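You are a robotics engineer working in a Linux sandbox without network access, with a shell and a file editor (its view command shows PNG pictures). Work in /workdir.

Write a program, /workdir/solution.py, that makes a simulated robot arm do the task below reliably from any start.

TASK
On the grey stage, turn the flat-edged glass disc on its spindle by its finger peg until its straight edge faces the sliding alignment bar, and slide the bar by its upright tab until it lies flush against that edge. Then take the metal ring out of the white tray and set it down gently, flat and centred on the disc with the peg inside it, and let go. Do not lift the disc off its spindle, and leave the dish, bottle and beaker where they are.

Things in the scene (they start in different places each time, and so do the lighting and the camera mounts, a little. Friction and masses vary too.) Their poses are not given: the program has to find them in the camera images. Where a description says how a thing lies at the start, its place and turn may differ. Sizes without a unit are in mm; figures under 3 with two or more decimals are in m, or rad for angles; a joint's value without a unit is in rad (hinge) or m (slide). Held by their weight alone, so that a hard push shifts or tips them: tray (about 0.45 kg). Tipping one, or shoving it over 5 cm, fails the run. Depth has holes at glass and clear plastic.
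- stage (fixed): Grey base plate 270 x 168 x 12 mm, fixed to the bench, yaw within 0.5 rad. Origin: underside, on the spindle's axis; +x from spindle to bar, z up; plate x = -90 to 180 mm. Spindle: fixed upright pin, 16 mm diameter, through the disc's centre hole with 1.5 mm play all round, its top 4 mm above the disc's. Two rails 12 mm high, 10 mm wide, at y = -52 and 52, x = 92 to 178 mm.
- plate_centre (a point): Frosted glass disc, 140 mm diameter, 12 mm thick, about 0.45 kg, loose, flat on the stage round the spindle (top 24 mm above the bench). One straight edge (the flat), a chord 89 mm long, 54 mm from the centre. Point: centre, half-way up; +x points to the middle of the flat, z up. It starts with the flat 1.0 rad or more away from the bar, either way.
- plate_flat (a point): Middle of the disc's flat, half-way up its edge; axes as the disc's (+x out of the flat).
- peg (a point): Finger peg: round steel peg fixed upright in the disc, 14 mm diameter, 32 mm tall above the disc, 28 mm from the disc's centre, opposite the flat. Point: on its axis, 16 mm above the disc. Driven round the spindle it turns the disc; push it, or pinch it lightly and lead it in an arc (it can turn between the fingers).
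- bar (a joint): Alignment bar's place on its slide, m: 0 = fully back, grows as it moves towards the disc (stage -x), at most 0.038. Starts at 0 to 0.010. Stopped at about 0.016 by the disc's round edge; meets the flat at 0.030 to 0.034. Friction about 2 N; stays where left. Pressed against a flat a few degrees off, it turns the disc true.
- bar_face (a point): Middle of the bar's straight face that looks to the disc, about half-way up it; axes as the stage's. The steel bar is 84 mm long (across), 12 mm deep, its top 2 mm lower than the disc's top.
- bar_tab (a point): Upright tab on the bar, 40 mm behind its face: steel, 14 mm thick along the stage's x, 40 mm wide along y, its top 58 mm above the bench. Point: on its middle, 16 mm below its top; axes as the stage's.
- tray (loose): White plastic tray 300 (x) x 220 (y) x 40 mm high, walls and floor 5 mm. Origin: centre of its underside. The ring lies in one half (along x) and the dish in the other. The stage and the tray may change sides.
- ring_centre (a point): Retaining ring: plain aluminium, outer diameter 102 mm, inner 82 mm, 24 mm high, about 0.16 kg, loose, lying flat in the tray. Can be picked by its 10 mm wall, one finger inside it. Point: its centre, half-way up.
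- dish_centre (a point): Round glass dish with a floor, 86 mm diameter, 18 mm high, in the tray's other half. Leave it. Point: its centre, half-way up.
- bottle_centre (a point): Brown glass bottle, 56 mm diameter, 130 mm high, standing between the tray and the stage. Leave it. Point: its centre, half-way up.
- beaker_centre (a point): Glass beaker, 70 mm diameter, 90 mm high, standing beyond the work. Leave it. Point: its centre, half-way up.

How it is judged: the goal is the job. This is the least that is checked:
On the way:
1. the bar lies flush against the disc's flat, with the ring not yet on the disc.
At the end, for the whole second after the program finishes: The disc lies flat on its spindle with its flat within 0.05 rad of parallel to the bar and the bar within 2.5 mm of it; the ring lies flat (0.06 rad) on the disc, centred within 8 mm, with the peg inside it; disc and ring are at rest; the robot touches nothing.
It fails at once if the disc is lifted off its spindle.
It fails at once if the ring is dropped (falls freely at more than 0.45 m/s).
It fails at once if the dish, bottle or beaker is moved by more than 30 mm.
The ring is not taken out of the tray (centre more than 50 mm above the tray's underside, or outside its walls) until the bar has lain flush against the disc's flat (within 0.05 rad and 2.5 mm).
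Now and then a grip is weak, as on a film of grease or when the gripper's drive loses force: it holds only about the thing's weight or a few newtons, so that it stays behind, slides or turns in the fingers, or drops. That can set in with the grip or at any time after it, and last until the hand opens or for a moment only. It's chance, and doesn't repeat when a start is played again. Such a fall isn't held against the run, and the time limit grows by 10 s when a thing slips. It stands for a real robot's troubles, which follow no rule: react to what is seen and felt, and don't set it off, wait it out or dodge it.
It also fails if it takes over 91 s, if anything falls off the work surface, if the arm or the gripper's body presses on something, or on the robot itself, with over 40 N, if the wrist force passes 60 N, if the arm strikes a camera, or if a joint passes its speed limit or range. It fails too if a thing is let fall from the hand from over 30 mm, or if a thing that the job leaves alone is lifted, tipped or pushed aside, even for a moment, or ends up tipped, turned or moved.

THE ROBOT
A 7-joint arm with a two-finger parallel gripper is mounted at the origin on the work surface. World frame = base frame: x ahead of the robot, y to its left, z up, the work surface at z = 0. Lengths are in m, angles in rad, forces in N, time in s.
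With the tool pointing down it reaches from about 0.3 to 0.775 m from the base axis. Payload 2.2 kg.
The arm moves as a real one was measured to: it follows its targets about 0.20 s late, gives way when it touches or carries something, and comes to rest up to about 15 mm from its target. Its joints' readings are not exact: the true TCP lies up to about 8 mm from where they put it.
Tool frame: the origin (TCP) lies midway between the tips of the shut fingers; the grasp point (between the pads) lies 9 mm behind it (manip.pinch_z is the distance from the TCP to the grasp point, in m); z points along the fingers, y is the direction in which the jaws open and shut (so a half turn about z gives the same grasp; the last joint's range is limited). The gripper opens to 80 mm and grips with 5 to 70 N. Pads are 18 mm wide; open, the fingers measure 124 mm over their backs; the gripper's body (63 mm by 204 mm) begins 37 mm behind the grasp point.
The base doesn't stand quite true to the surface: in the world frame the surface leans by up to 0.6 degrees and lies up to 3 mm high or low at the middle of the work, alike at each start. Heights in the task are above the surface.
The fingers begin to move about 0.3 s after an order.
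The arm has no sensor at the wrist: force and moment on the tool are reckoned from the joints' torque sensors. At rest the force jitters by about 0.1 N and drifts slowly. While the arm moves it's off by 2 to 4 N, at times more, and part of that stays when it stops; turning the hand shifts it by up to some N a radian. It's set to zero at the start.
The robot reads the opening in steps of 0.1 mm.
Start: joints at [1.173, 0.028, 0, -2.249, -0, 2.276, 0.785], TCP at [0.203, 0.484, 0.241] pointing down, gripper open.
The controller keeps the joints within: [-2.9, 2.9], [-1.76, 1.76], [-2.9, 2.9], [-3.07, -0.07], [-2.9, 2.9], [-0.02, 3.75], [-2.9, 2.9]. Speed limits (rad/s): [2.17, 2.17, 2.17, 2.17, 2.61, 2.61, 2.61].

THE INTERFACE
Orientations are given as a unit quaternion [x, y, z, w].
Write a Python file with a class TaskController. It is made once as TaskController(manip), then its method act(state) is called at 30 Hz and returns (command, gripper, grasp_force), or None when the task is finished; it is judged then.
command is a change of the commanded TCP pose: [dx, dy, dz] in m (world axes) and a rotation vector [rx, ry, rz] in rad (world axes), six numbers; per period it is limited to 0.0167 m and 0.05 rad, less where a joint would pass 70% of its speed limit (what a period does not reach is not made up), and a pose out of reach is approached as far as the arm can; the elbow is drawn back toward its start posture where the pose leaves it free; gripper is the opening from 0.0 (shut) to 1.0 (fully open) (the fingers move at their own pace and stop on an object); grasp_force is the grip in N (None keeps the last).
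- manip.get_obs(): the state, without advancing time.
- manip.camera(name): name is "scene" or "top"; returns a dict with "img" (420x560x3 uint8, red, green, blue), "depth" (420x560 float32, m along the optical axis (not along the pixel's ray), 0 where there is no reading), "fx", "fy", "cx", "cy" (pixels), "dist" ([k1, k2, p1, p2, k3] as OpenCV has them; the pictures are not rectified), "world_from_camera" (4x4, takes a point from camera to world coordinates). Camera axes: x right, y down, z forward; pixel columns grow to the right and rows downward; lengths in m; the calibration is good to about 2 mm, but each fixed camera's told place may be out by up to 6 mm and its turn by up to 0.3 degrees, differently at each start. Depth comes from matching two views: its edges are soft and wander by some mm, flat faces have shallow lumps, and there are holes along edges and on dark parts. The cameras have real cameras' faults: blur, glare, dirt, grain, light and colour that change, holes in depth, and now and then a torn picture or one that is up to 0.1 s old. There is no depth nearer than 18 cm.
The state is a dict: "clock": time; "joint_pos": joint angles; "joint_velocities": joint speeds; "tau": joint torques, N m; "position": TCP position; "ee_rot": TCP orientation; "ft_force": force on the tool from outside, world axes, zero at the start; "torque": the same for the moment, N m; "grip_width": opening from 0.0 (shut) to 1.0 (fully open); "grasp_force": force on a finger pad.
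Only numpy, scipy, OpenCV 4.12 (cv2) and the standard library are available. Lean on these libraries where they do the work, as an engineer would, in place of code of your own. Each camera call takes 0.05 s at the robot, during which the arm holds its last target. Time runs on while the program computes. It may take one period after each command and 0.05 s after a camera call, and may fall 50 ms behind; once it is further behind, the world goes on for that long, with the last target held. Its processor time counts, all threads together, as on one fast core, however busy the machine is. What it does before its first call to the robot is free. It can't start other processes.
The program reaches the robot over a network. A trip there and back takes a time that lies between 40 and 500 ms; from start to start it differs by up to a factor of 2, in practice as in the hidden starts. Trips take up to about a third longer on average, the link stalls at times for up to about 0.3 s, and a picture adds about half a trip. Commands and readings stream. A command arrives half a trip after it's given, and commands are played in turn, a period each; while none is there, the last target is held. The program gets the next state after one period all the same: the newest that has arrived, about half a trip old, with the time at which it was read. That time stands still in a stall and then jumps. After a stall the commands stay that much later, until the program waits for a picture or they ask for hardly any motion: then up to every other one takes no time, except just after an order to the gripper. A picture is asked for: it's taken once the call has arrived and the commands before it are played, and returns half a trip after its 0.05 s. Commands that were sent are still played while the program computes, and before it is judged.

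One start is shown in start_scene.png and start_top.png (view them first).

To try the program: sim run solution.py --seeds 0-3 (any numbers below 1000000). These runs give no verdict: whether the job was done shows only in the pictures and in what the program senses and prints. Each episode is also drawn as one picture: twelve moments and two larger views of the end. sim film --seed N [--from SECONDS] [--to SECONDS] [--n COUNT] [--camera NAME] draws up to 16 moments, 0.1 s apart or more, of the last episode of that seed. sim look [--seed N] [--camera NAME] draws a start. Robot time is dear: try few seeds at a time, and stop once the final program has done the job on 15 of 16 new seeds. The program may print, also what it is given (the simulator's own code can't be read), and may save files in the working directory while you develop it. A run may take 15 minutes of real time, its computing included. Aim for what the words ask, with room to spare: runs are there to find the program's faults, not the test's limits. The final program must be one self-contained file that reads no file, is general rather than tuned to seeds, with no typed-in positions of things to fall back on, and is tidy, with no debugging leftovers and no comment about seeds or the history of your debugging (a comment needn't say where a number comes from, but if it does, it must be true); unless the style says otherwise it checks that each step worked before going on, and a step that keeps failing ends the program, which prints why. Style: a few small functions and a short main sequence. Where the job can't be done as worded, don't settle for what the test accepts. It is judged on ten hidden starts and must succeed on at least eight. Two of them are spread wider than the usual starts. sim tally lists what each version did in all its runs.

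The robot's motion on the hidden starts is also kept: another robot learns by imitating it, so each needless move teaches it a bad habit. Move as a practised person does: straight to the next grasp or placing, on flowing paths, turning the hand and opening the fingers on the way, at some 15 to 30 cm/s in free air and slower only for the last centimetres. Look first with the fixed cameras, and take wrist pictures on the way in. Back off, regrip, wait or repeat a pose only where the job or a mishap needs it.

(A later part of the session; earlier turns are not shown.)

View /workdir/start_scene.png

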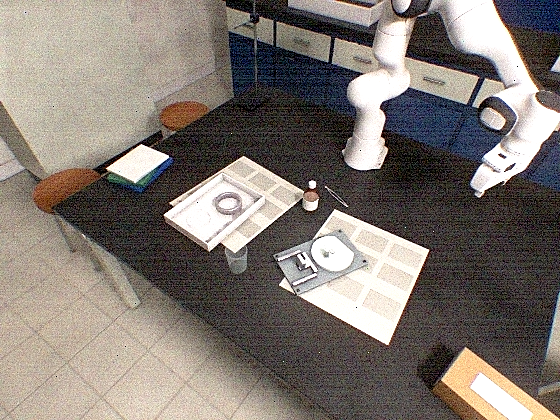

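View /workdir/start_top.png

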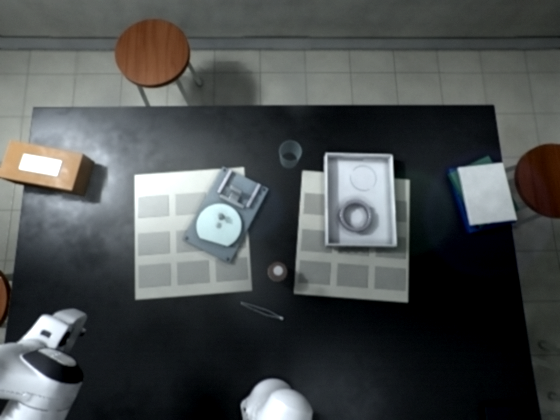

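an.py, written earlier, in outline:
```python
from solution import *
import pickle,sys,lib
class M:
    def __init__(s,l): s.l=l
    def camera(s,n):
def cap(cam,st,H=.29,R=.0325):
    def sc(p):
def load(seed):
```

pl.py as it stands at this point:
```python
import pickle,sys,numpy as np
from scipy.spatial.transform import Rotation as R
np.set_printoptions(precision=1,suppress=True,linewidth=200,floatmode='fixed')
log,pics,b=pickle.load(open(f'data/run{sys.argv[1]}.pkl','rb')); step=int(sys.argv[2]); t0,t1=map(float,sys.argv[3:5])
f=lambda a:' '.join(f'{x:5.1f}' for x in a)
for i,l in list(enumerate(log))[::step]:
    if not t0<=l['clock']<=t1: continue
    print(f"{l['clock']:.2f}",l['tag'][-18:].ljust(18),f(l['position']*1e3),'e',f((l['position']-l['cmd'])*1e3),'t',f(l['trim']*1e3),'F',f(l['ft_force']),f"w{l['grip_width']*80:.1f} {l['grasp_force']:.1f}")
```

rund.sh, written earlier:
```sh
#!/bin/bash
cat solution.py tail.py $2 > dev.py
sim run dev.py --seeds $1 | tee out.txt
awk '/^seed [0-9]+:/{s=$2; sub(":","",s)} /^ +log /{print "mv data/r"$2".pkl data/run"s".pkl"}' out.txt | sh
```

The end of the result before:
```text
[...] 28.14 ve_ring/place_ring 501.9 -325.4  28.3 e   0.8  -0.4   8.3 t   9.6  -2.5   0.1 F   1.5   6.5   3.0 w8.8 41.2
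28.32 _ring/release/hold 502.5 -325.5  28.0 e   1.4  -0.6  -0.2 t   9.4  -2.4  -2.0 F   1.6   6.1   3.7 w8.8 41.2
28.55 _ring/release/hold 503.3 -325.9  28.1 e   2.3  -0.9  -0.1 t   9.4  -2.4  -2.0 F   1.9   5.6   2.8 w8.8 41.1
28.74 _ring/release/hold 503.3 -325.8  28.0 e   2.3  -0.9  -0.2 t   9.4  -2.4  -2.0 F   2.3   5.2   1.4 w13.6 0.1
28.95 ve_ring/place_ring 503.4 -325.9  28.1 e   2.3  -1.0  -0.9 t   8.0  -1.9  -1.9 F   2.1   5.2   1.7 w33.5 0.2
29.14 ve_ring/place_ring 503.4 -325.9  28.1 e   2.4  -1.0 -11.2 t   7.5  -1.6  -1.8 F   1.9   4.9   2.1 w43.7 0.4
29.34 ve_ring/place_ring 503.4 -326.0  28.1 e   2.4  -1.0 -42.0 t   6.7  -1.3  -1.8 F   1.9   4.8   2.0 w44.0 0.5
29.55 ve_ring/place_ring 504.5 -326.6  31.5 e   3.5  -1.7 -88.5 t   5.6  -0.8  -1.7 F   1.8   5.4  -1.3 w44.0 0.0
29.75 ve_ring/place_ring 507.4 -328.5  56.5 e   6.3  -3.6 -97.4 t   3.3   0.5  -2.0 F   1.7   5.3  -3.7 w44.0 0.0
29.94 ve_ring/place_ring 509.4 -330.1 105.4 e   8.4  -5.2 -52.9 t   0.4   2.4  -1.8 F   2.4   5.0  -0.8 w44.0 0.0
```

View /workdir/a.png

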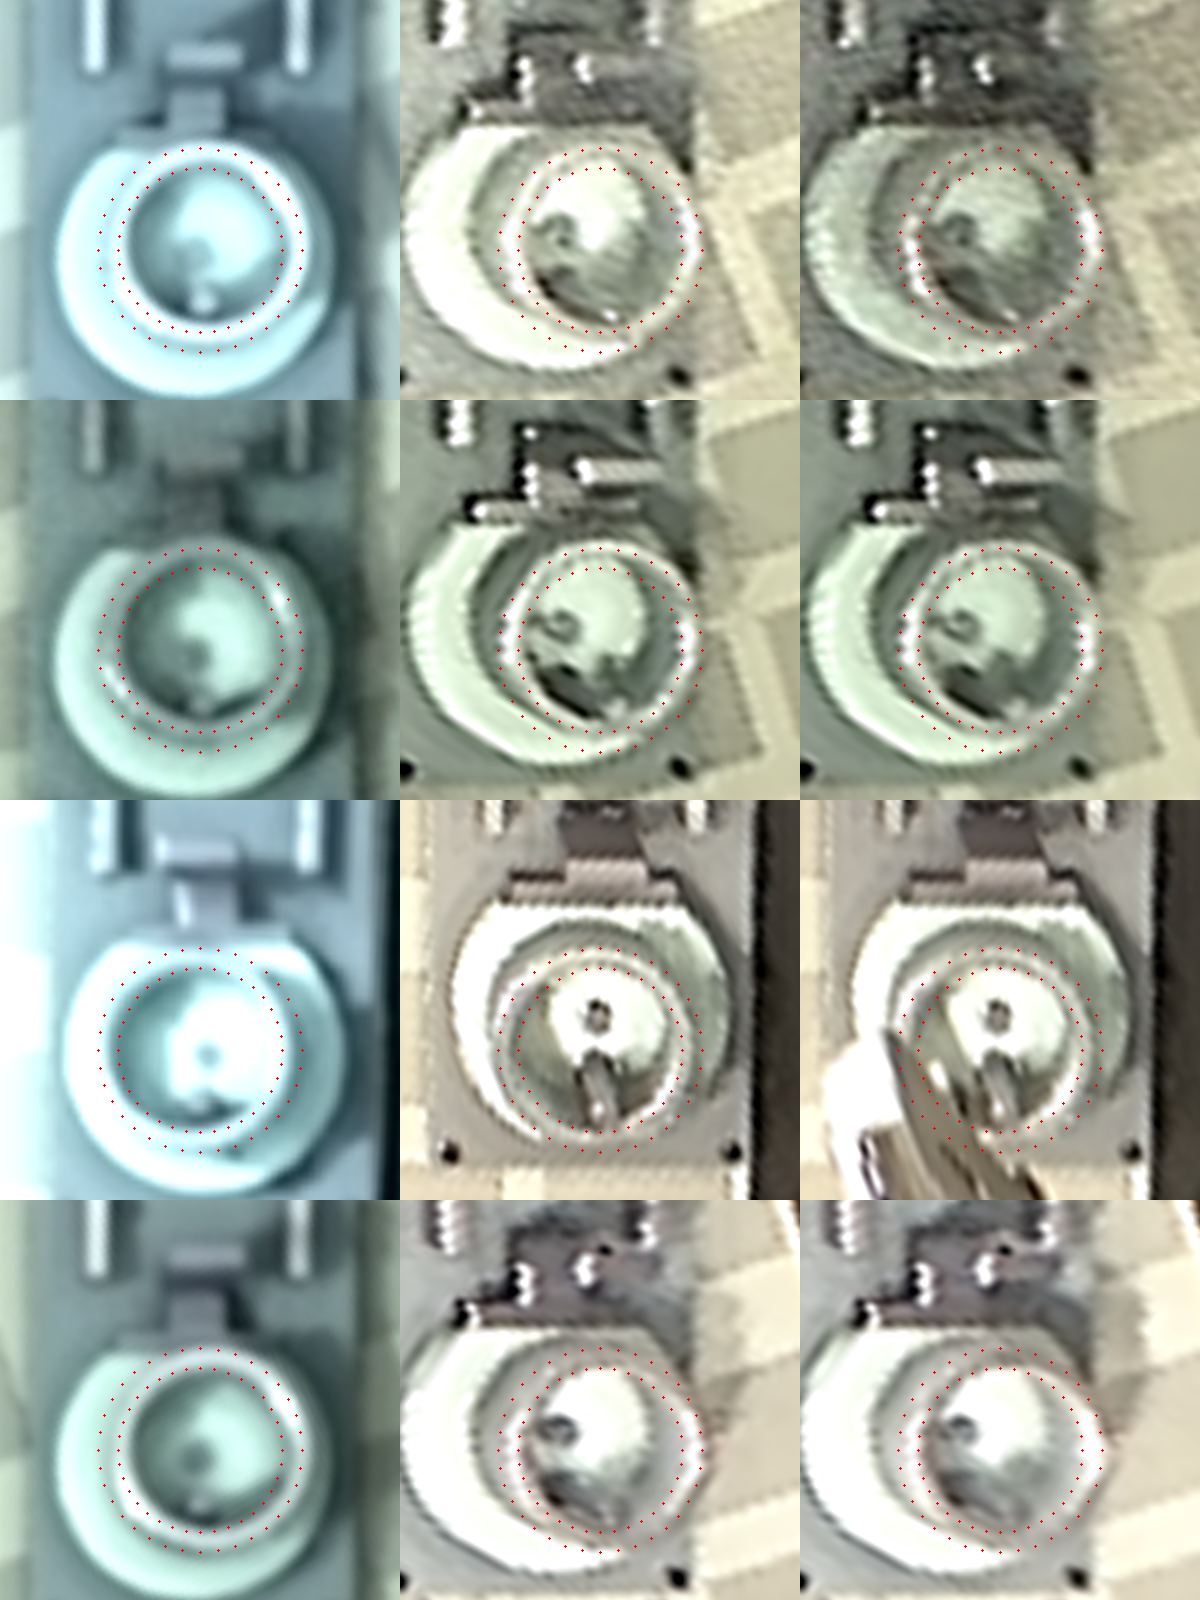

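```bash
cd /workdir; echo "EXTRA=('turn_disc/lead_peg','turn_disc/release/hold','slide_bar','slide_bar/release/hold','move_ring/place_ring/release/hold')" > x.py; ./rund.sh 0,3 x.py; cat > an2.py <<'E'
from an import *
np.set_printoptions(precision=1)
rows=[]
for seed in sys.argv[1:]:
    log,pics,B,b=load(seed); r=[]; print(seed)
    for p in pics[4:-6]:
        st=p[2]
        if p[1]=='top':
            see(b.top,[p]); o,q,h=cap(b.top,st); M_=Rotation.from_quat(st['ee_rot']).as_matrix()
            print('  cap',p[0].ljust(35),o*1e3,round(q,2),'tilt',M_[:2,2]*1e3,'tcp in stage',turned(st['position'][:2]-b.spindle,-b.yaw)*1e3,'minus cap',turned(st['position'][:2]-o-b.spindle,-b.yaw)*1e3)
        elif 'pick' not in p[0] and 'snap' not in p[0]:
            u,v=b.scene.pixels(st['position']).astype(int)
            im=cv2.resize(p[3]['img'][v-25:v+25,u-25:u+25],None,fx=7,fy=7,interpolation=cv2.INTER_CUBIC)
            for P,col in((st['position'],(255,0,0)),(np.r_[b.spindle,.028],(0,0,255))):
                t=(b.scene.pixels(P)-[u-25,v-25]+.5)*7; cv2.circle(im,tuple(t.astype(int)),3,col,-1)
            r.append(im)
    rows.append(np.hstack((r+[r[0]*0]*6)[:6]))
cv2.imwrite('b.png',np.vstack(rows)[...,::-1])
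E
python3 an2.py 0 3; python3 an.py 0 3
```

View /workdir/b.png

```text
seed 0: ran (36.03 s, 0.24 s of it while the program computed)
  peaks (forces smoothed over 0.04 s; joint_speed as a share of its limit): {'wrist_N': 11.49, 'joint_speed': 0.43}
  printed:
      learn [1. 0.] 2.4 -> [1.8 0. ] derr 1.624
      learn [0. 1.] 0.2 -> [1.8 0.1] derr 1.624
      learn [0.47 0.88] -4.4 -> [-0.3 -3.9] derr 0.087
      learn [ 0.88 -0.47] 7.5 -> [ 4.2 -6.3] derr 0.087
    Done: the bar is flush and the ring is seated.
    end 31.1 offset [ 4.2 -6.3] derr -0.013
    log 3224155
seed 3: ran (37.62 s, 0.27 s of it while the program computed)
  peaks (forces smoothed over 0.04 s; joint_speed as a share of its limit): {'wrist_N': 12.78, 'joint_speed': 0.58}
  printed:
      learn [1. 0.] -1.1 -> [-0.9  0. ] derr -2.814
      learn [0. 1.] 2.4 -> [-0.9  1.8] derr -2.814
      learn [ 0.08 -1.  ] -3.5 -> [-1.   3.2] derr -0.146
      learn [-0.06 -1.  ] -5.4 -> [-0.   4.3] derr -0.075
      learn [-1.   -0.08] -4.4 -> [3.4 4.3] derr -0.075
    Done: the bar is flush and the ring is seated.
    end 32.5 offset [3.4 4.3] derr -0.025
    log 3291964
seed 0 drawn, picture: /workdir/pics/film_18_0.png
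seed 3 drawn, picture: /workdir/pics/film_18_3.png
2 run
0
  cap                                     [2.3 0.2] 0.91 tilt [-8.6  9.7] tcp in stage [ 4. 29.] minus cap [ 2.  27.8]
  cap turn_disc/lead_peg                  [2.5 0.3] 0.91 tilt [-7.3  8.8] tcp in stage [ 5.4 27.7] minus cap [ 3.3 26.3]
  cap turn_disc/release/hold              [2.2 0.6] 0.9 tilt [-17.1  12. ] tcp in stage [-20.2   1.2] minus cap [-21.9  -0.3]
  cap slide_bar                           [4.1 1.7] 0.74 tilt [-3.   8.6] tcp in stage [125.3  -1.2] minus cap [122.5  -4.6]
  cap slide_bar/release/hold              [0.8 2.3] 0.95 tilt [27.5 -7.3] tcp in stage [100.  -1.] minus cap [100.4  -3.4]
  cap                                     [-0.3  3. ] 0.86 tilt [-15.5   7.6] tcp in stage [-36.2 424. ] minus cap [-34.5 421.6]
  cap move_ring/place_ring/release/hold   [2.8 1.1] 0.92 tilt [1.9 6. ] tcp in stage [ 44.7 -34.1] minus cap [ 42.7 -36.4]
3
  cap                                     [-1.1  2.3] 0.83 tilt [-13.6  -7.7] tcp in stage [28.7 -7.5] minus cap [29.6 -9.9]
  cap turn_disc/lead_peg                  [-0.9  2.8] 0.82 tilt [-15.2   0.5] tcp in stage [28.7 -6.6] minus cap [29.4 -9.5]
  cap turn_disc/release/hold              [-1.1  3.9] 0.87 tilt [-11.8   1.4] tcp in stage [-21.8   7. ] minus cap [-21.1   3. ]
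  cap slide_bar                           [0.8 3.3] 0.53 tilt [-14.6   0.7] tcp in stage [123.7   6.1] minus cap [122.7   2.9]
  cap slide_bar/release/hold              [-1.1  3.1] 0.67 tilt [25.6  6.9] tcp in stage [96.9  6.5] minus cap [97.7  3.3]
  cap                                     [-0.6  2.8] 0.94 tilt [-16.2  -0.2] tcp in stage [ -55.  -419.8] minus cap [ -54.6 -422.7]
  cap move_ring/place_ring/release/hold   [-1.1  2.5] 0.86 tilt [-5.4 -7.3] tcp in stage [39.  33.7] minus cap [39.9 31.1]
0 offset [ 4.1836 -6.2979] yaw -0.48 shift [-5.275 -0.975] [7.9125 1.4625]
   cap turn_disc/release/hold [2.1875 0.625 ] 0.9 295.4
   cap slide_bar/release/hold [0.7812 2.3438] 0.95 293.3
   cap move_ring/place_ring/release/hold [2.8125 1.0938] 0.92 294.8
   end top disc [-0.5086  0.2501] 0.069 0 ring [ 5.774  -5.0581] [-0.0055 -0.0006  0.0424] 0.0154
   end scene disc [-2.0717 -1.6098] -0.025 0 ring [ 3.6639 -7.4888] [0.0069 0.0417 0.0425] 0.0122
   end scene disc [-2.1848 -0.6804] -0.028 0 ring [ 3.5958 -3.4272] [-0.0357 -0.0169  0.0411] 0.0114
3 offset [3.4399 4.3159] yaw 0.08 shift [0.05 1.45] [-0.075 -2.175]
   cap turn_disc/release/hold [-1.0937  3.9062] 0.87 292.7
   cap slide_bar/release/hold [-1.0937  3.125 ] 0.67 289.5
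   cap move_ring/place_ring/release/hold [-1.0938  2.5   ] 0.86 289.7
   end top disc [1.485  2.3029] 0.028 0 ring [1.9763 7.7811] [0.0031 0.0026 0.0418] 0.0143
   end scene disc [0.5522 1.1253] 0.009 0 ring [0.1082 7.4327] [-0.0235  0.0206  0.0423] 0.0138
   end scene disc [1.0329 1.3785] 0.009 0 ring [-0.3055  9.0135] [-0.8759  0.7997  0.0711] 0.0139
```

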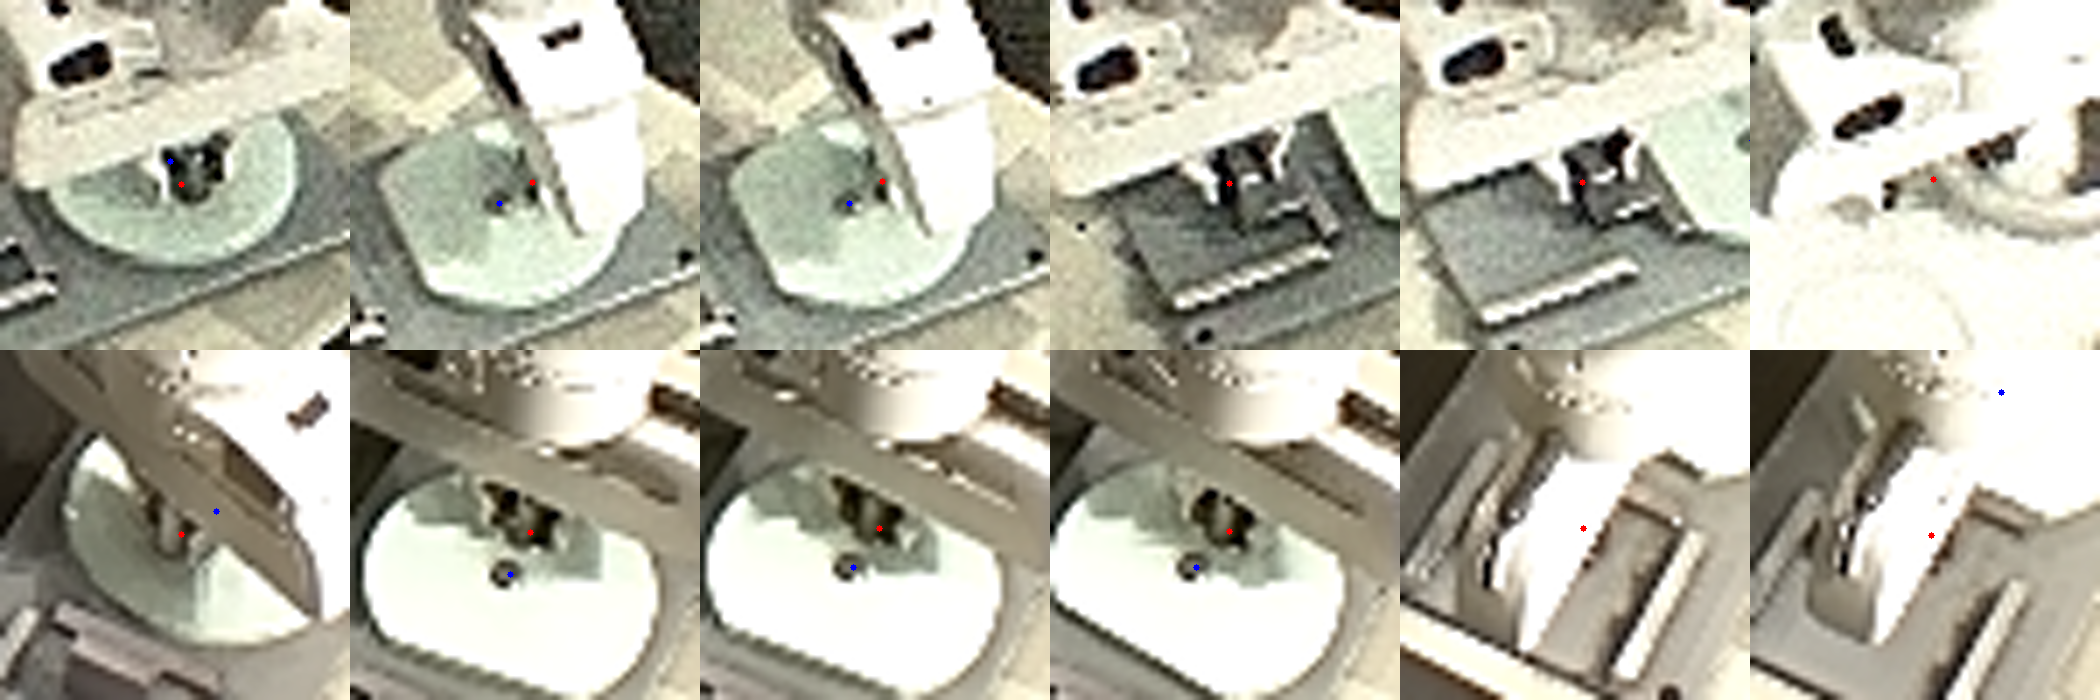

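```bash
cd /workdir; cat > an3.py <<'E'
from an import *
rows=[]
for seed in sys.argv[1:]:
    log,pics,B,b=load(seed); r=[]
    rel=[p for p in pics if p[0]=='move_ring/place_ring/release/hold']
    tcp=rel[0][2]['position'][:2]-B['offset']; jaw=Rotation.from_quat(rel[0][2]['ee_rot']).apply([0,1,0])[:2]; jaw*=np.sign(jaw@(B['disc'][:2]-tcp))
    print(seed,turned(B['disc'][:2]-b.spindle,-b.yaw)*1e3,turned(tcp+.046*jaw-B['disc'][:2],-b.yaw)*1e3,rel[0][2]['grip_width']*80)
    for c,ps in((b.top,rel),(b.top,pics[-4:]),(b.scene,rel),(b.scene,pics[-4:])):
        xy=B['disc'][:2]+turned(-np.stack(np.meshgrid(*[np.arange(-250,250)*.0004]*2,indexing='ij'),-1),b.yaw)
        img=np.mean([p[3]['img'] for p in ps if p[1]==c.name],0).astype(np.uint8)
        o=cv2.remap(img,c.pixels(at_height(xy,.048)).astype(np.float32),None,cv2.INTER_CUBIC)
        m=250-turned(tcp+.046*jaw-B['disc'][:2],-b.yaw)[::-1]/.0004
        for R in(102.5,127.5):
            for a in unit(np.arange(36)*np.pi/18): cv2.circle(o,tuple(np.round(m+R*a).astype(int)),1,(255,0,0),-1)
        r.append(o)
    rows.append(np.hstack(r))
cv2.imwrite('b.png',np.vstack(rows)[...,::-1])
E
python3 an3.py 0 3; python3 pl.py 3 3 23 32.5 | cut -c1-150
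```

View /workdir/b.png

```text
0 [-2.0179 -0.6395] [ 4.6639 -0.4485] 10.229068322981368
3 [-1.3282 -0.3927] [1.1432 0.665 ] 8.827826086956522
23.01 /confirm_grip/hold 507.3 -266.3   9.8 e   1.8  -0.7  -0.1 t   5.8   0.5  -2.0 F  -2.9  -0.2   2.5 w8.8 45.1
23.13 ve_ring/place_ring 507.7 -266.4   9.8 e   2.1  -0.8  -0.1 t   5.3   0.7  -2.0 F  -0.4  -3.2   0.2 w8.8 44.9
23.23 ve_ring/place_ring 507.6 -266.4   9.8 e   2.1  -0.8  -0.6 t   4.8   0.9  -2.0 F  -0.3  -3.1   0.7 w8.8 44.9
23.33 ve_ring/place_ring 507.6 -266.4   9.8 e   2.1  -0.8  -4.5 t   4.4   1.0  -2.0 F  -0.3  -3.2   0.9 w8.8 44.9
23.43 ve_ring/place_ring 507.6 -266.4   9.8 e   2.1  -0.8 -14.6 t   4.2   1.1  -1.9 F  -0.3  -3.2   0.9 w8.8 44.9
23.53 ve_ring/place_ring 507.6 -266.4   9.8 e   2.1  -0.8 -30.3 t   3.9   1.2  -1.9 F  -0.3  -3.1   1.2 w8.8 44.9
23.63 ve_ring/place_ring 507.7 -266.4  10.0 e   2.2  -0.8 -47.9 t   3.5   1.3  -1.9 F   0.2  -3.1  -2.3 w8.8 44.9
23.73 ve_ring/place_ring 508.3 -266.5  12.0 e   2.8  -0.9 -63.9 t   3.0   1.5  -1.9 F  -0.2  -2.4  -3.4 w8.8 44.9
23.83 ve_ring/place_ring 509.8 -267.0  19.9 e   4.3  -1.4 -73.9 t   2.1   1.8  -1.9 F  -1.1  -2.6  -3.2 w8.8 44.9
23.93 ve_ring/place_ring 511.4 -267.3  34.4 e   5.9  -1.7 -77.5 t   0.9   2.1  -1.9 F  -0.9  -2.8  -3.5 w8.8 44.9
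24.03 ve_ring/place_ring 512.9 -267.5  53.4 e   7.3  -1.9 -76.5 t  -0.6   2.5  -2.2 F  -0.0  -3.4  -3.2 w8.8 44.9
24.12 ve_ring/place_ring 513.3 -267.5  70.6 e   7.6  -3.1 -76.5 t  -2.0   2.8  -2.1 F  -0.4  -2.6  -4.4 w8.8 44.9
24.23 ve_ring/place_ring 512.5 -267.1  94.2 e   6.1  -9.4 -66.4 t  -3.0   3.0  -2.1 F  -2.4  -3.0  -3.2 w8.8 44.9
24.33 ve_ring/place_ring 510.9 -266.6 113.2 e   2.6 -24.9 -54.6 t  -3.6   3.1  -2.4 F  -2.0  -1.6  -3.6 w8.8 44.9
24.43 ve_ring/place_ring 509.3 -265.4 129.6 e  -1.8 -47.5 -40.3 t  -2.9   2.5  -1.9 F  -1.5  -3.0  -3.5 w8.8 44.9
24.53 ve_ring/place_ring 507.9 -260.5 146.0 e  -6.4 -69.2 -24.0 t  -2.3   2.0  -1.6 F  -0.7  -5.7  -3.3 w8.8 44.9
24.62 ve_ring/place_ring 507.9 -250.1 155.5 e  -9.5 -85.7 -14.5 t  -1.9   1.6  -1.2 F  -1.1  -5.9  -2.8 w8.8 44.9
24.73 ve_ring/place_ring 510.4 -228.2 160.7 e -10.2 -90.5  -9.3 t  -1.5   1.3  -1.0 F  -2.0  -6.2  -3.3 w8.8 44.9
24.83 ve_ring/place_ring 513.9 -200.3 161.3 e  -9.8 -89.5  -8.7 t  -1.2   1.0  -0.8 F  -1.4  -4.7  -4.5 w8.8 44.9
24.93 ve_ring/place_ring 517.4 -170.0 160.6 e  -9.4 -86.0  -9.4 t  -1.0   0.8  -0.6 F  -1.0  -3.6  -3.9 w8.8 44.9
25.03 ve_ring/place_ring 520.4 -140.6 160.2 e  -9.5 -83.4  -9.8 t  -0.8   0.7  -0.5 F  -1.1  -1.4  -3.4 w8.8 44.9
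25.12 ve_ring/place_ring 522.8 -115.1 160.3 e -10.3 -84.7  -9.7 t  -0.6   0.5  -0.4 F  -1.5  -2.8  -3.1 w8.8 44.9
25.23 ve_ring/place_ring 525.1 -88.3 160.9 e -11.1 -84.8  -9.1 t  -0.5   0.4  -0.3 F  -0.8  -3.2  -3.8 w8.8 44.9
25.33 ve_ring/place_ring 527.7 -59.8 161.6 e -11.7 -83.0  -8.4 t  -0.4   0.3  -0.3 F  -0.6  -5.7  -2.5 w8.8 44.9
25.43 ve_ring/place_ring 529.9 -35.4 162.1 e -12.7 -85.5  -7.9 t  -0.3   0.3  -0.2 F  -1.4  -4.3  -3.0 w8.8 44.9
25.52 ve_ring/place_ring 531.0  -8.7 162.3 e -14.6 -85.6  -7.7 t  -0.3   0.2  -0.2 F  -1.0  -4.3  -4.5 w8.8 44.9
25.63 ve_ring/place_ring 531.0  20.2 162.7 e -17.8 -83.5  -7.3 t  -0.2   0.2  -0.1 F  -0.5  -5.3  -3.3 w8.8 44.9
25.73 ve_ring/place_ring 531.1  46.5 164.3 e -20.9 -84.0  -5.7 t  -0.2   0.1  -0.1 F  -1.3  -4.2  -2.2 w8.8 44.9
25.83 ve_ring/place_ring 532.4  72.7 166.7 e -22.6 -83.8  -2.8 t  -0.1   0.1  -0.1 F   0.5  -4.9  -2.9 w8.8 44.9
25.93 ve_ring/place_ring 534.7  98.9 168.5 e -22.8 -78.7   2.2 t  -0.1   0.1  -0.1 F  -0.3  -4.3  -2.9 w8.8 44.9
26.03 ve_ring/place_ring 537.1 124.9 169.2 e -21.8 -64.4  11.3 t  -0.1   0.1  -0.1 F  -1.7  -4.3  -3.9 w8.8 44.9
26.13 ve_ring/place_ring 539.5 150.3 169.0 e -19.8 -42.7  24.1 t  -0.1   0.1  -0.0 F  -0.6  -1.9  -3.3 w8.8 44.9
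26.23 ve_ring/place_ring 542.4 172.5 167.0 e -16.9 -20.7  36.9 t  -0.1   0.0  -0.0 F  -1.5  -2.4  -2.8 w8.8 44.9
26.32 ve_ring/place_ring 545.0 186.5 162.5 e -14.3  -6.7  47.4 t   4.7  -0.7   0.1 F  -1.1  -2.5  -3.1 w8.8 44.9
26.42 ve_ring/place_ring 547.0 195.5 152.6 e -12.3   2.3  52.5 t   7.4  -1.5  -0.1 F  -0.1  -2.5  -1.7 w8.8 44.9
26.53 ve_ring/place_ring 549.3 196.2 136.3 e -10.0   3.0  49.5 t   8.5  -2.2  -0.5 F  -0.1  -2.1  -3.1 w8.8 44.9
26.62 ve_ring/place_ring 552.5 193.6 122.1 e  -6.8   0.4  44.3 t   8.3  -1.8  -1.0 F   0.1  -2.8  -1.8 w8.8 44.9
26.73 ve_ring/place_ring 556.2 190.6 104.8 e  -3.1  -2.6  30.9 t   8.0  -0.8  -0.6 F  -0.6  -4.7  -3.4 w8.8 44.9
26.83 ve_ring/place_ring 558.3 189.2  89.8 e  -1.0  -4.0  16.6 t   8.1   0.3  -0.3 F  -0.3  -4.0  -3.3 w8.8 44.9
26.93 e_ring/settle/hold 559.0 189.4  77.6 e  -0.3  -3.8   4.4 t   8.3   0.9  -0.2 F   0.1  -4.5  -2.8 w8.8 44.9
27.03 e_ring/settle/hold 559.3 190.8  70.5 e  -0.0  -2.4  -2.8 t   8.4   0.9  -0.2 F   0.0  -3.7  -3.2 w8.8 44.9
27.13 e_ring/settle/hold 560.0 192.6  68.3 e   0.7  -0.6  -4.9 t   8.1   0.6  -0.2 F  -0.2  -4.4  -3.0 w8.8 44.9
27.23 e_ring/settle/hold 561.3 193.9  69.0 e   1.9   0.7  -4.2 t   7.6   0.3  -0.2 F  -0.2  -4.6  -3.1 w8.8 44.9
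27.33 e_ring/settle/hold 562.4 194.5  69.8 e   3.1   1.3  -3.4 t   6.8   0.0  -0.2 F  -0.8  -4.9  -3.6 w8.8 44.9
27.43 e_ring/settle/hold 562.8 194.2  69.9 e   3.5   1.0  -3.3 t   6.2  -0.0  -0.2 F  -1.2  -4.9  -4.0 w8.8 44.9
27.52 e_ring/settle/hold 563.0 193.6  69.8 e   3.6   0.4  -3.4 t   5.6   0.0  -0.2 F  -1.4  -4.6  -4.0 w8.8 44.9
27.62 e_ring/settle/hold 563.1 193.1  69.6 e   3.7  -0.1  -3.6 t   5.1   0.1  -0.2 F  -1.2  -4.6  -4.2 w8.8 44.9
27.73 e_ring/settle/hold 563.1 192.9  69.5 e   3.7  -0.3  -3.7 t   4.5   0.2  -0.2 F  -1.0  -4.8  -4.1 w8.8 44.9
27.82 e_ring/settle/hold 563.0 192.9  69.4 e   3.7  -0.3  -3.9 t   3.8   0.2  -0.2 F  -1.3  -5.0  -4.2 w8.8 44.9
27.93 e_ring/settle/hold 562.9 193.0  69.2 e   3.6  -0.2  -4.0 t   3.3   0.2  -0.2 F  -1.1  -5.2  -3.8 w8.8 44.9
28.02 e_ring/settle/hold 562.8 193.2  69.1 e   3.5   0.0  -4.1 t   2.7   0.2  -0.2 F  -1.3  -5.3  -3.9 w8.8 44.9
28.12 e_ring/settle/hold 562.7 193.4  69.0 e   3.3   0.2  -4.2 t   2.2   0.1  -0.2 F  -1.4  -5.4  -3.9 w8.8 44.9
28.22 e_ring/settle/hold 562.5 193.7  68.9 e   3.2   0.5  -4.3 t   1.7   0.0  -0.2 F  -1.2  -5.4  -3.7 w8.8 44.9
28.33 e_ring/settle/hold 562.4 193.9  68.8 e   3.1   0.7  -4.4 t   1.2  -0.1  -0.2 F  -0.9  -5.5  -3.8 w8.8 44.9
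28.43 ve_ring/place_ring 562.3 194.0  68.8 e   3.0   0.8  -4.5 t   0.8  -0.3  -0.2 F  -0.8  -5.4  -3.9 w8.8 44.9
28.52 ve_ring/place_ring 562.3 194.1  68.7 e   2.9   0.9  -4.4 t   0.3  -0.4  -0.2 F  -0.8  -5.4  -3.9 w8.8 44.9
28.63 ve_ring/place_ring 562.2 194.2  68.6 e   2.8   1.0  -2.6 t  -0.2  -0.6  -0.2 F  -0.7  -5.3  -4.0 w8.8 44.9
28.73 ve_ring/place_ring 562.2 194.2  68.5 e   2.4   1.0   1.3 t  -0.6  -0.8  -0.2 F  -0.6  -5.3  -3.8 w8.8 44.9
28.83 ve_ring/place_ring 561.9 194.2  68.2 e   1.7   0.9   5.5 t  -1.0  -0.9  -0.2 F  -0.4  -4.8  -3.9 w8.8 44.9
28.93 ve_ring/place_ring 561.4 194.0  67.5 e   0.8   0.7   9.2 t  -1.3  -1.0  -0.2 F  -0.2  -4.8  -3.8 w8.8 44.9
29.02 ve_ring/place_ring 560.5 193.6  66.2 e  -0.4   0.3  12.4 t  -1.2  -1.0  -0.2 F   0.1  -4.9  -3.2 w8.8 44.9
29.13 ve_ring/place_ring 559.6 193.2  63.2 e  -1.7  -0.1  13.9 t  -0.9  -1.0  -0.2 F  -0.9  -4.1  -2.9 w8.8 44.9
29.21 ve_ring/place_ring 559.2 193.0  60.3 e  -2.5  -0.4  15.5 t  -0.5  -0.9  -0.2 F  -0.8  -3.9  -3.2 w8.8 44.9
29.33 ve_ring/place_ring 558.6 192.7  54.5 e  -3.4  -0.7  14.1 t  -0.1  -0.8  -0.2 F  -1.7  -4.4  -2.6 w8.8 44.9
29.43 ve_ring/place_ring 558.0 192.4  49.6 e  -4.2  -1.0  12.9 t   0.5  -0.6  -0.2 F  -0.5  -3.4  -2.0 w8.8 44.9
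29.53 ve_ring/place_ring 557.4 192.1  44.8 e  -4.9  -1.3  10.9 t   1.4  -0.3  -0.2 F   0.2  -3.7  -2.2 w8.8 44.9
29.63 ve_ring/place_ring 556.8 191.9  40.4 e  -5.5  -1.6   8.9 t   2.4  -0.0  -0.2 F   0.5  -3.0  -2.1 w8.8 44.9
29.73 ve_ring/place_ring 556.6 191.7  36.5 e  -5.8  -1.7   7.6 t   3.4   0.3  -0.2 F   0.5  -3.1  -1.8 w8.8 44.9
29.83 ve_ring/place_ring 557.0 191.8  33.5 e  -5.3  -1.6   7.1 t   4.3   0.6  -0.2 F  -0.3  -2.8  -1.4 w8.8 44.9
29.93 ve_ring/place_ring 558.5 192.2  32.8 e  -3.9  -1.2   8.9 t   4.7   0.7  -0.2 F   0.3  -2.9  -0.7 w8.8 44.9
30.02 ve_ring/place_ring 559.8 192.7  32.6 e  -2.5  -0.8  11.1 t   4.8   0.7  -0.2 F  -0.7  -3.1   3.0 w8.8 44.9
30.12 ve_ring/place_ring 561.2 193.2  32.6 e  -1.1  -0.3  13.6 t   4.7   0.7  -0.2 F  -1.0  -3.8   3.7 w8.8 44.9
30.23 ve_ring/place_ring 562.2 193.5  32.5 e  -0.1   0.1  16.0 t   4.6   0.6  -0.2 F  -1.7  -3.9   6.0 w8.8 44.9
30.32 ve_ring/place_ring 562.8 193.7  32.5 e   0.4   0.2  18.5 t   4.5   0.6  -0.2 F  -1.8  -4.4   7.0 w8.8 44.9
30.82 _ring/release/hold 563.8 194.0  32.3 e   1.5   0.5  -0.1 t   4.5   0.6  -2.0 F  -2.9  -4.6  10.6 w8.8 44.9
30.89 _ring/release/hold 563.8 194.0  32.3 e   1.5   0.5  -0.1 t   4.5   0.6  -2.0 F  -2.9  -4.6  10.6 w8.8 44.9
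31.03 _ring/release/hold 564.3 194.2  32.7 e   2.0   0.7   0.3 t   4.5   0.6  -2.0 F  -0.8  -3.6   1.7 w8.8 44.9
31.14 _ring/release/hold 564.4 194.2  32.8 e   2.1   0.8   0.4 t   4.5   0.6  -2.0 F  -0.4  -3.7   0.4 w8.8 44.9
31.23 _ring/release/hold 564.4 194.2  32.8 e   2.1   0.8   0.3 t   4.5   0.6  -2.0 F  -0.3  -3.7  -0.7 w9.9 0.0
31.34 ve_ring/place_ring 564.2 194.1  32.2 e   1.8   0.6  -0.2 t   4.0   0.4  -2.0 F  -4.7  -6.2   3.7 w18.8 2.5
31.44 ve_ring/place_ring 564.3 192.8  32.1 e   2.0  -0.6  -0.6 t   3.5   0.5  -1.9 F  -8.8  -7.5   9.5 w28.4 5.1
31.54 ve_ring/place_ring 564.0 191.4  32.3 e   1.7  -2.0  -2.6 t   3.3   1.1  -1.9 F  -4.2  -5.5   3.8 w38.4 2.6
31.64 ve_ring/place_ring 564.1 191.1  32.3 e   1.8  -2.3  -8.3 t   3.1   1.7  -1.9 F  -2.8  -5.0   2.8 w43.3 1.9
31.74 ve_ring/place_ring 564.1 191.1  32.3 e   1.8  -2.3 -18.7 t   2.8   2.1  -1.9 F  -3.6  -5.6   3.7 w43.9 2.3
31.84 ve_ring/place_ring 564.1 191.2  32.4 e   1.8  -2.2 -35.0 t   2.5   2.3  -1.8 F  -0.8  -4.5   0.6 w44.0 0.9
31.94 ve_ring/place_ring 564.0 192.5  32.9 e   1.7  -0.9 -56.9 t   2.2   2.4  -1.9 F   0.3  -3.4  -2.4 w44.0 0.0
32.04 ve_ring/place_ring 564.8 195.1  36.6 e   2.4   1.6 -79.1 t   1.8   1.9  -1.9 F   0.2  -2.7  -2.9 w44.0 0.0
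32.14 ve_ring/place_ring 566.2 197.0  46.4 e   3.9   3.6 -93.0 t   1.0   0.9  -1.8 F   0.4  -3.9  -3.5 w44.0 0.0
32.24 ve_ring/place_ring 568.0 197.9  64.0 e   5.7   4.4 -91.0 t  -0.2  -0.1  -2.3 F  -0.6  -3.4  -4.6 w44.0 0.0
32.34 ve_ring/place_ring 569.9 198.0  88.7 e   7.6   4.5 -72.8 t  -1.8  -0.8  -2.1 F  -1.9  -4.7  -4.2 w44.0 0.0
32.44 ve_ring/place_ring 570.7 197.6 116.2 e   8.4   4.2 -46.2 t  -3.4  -1.3  -2.1 F  -1.4  -3.7  -1.8 w44.0 0.0
```

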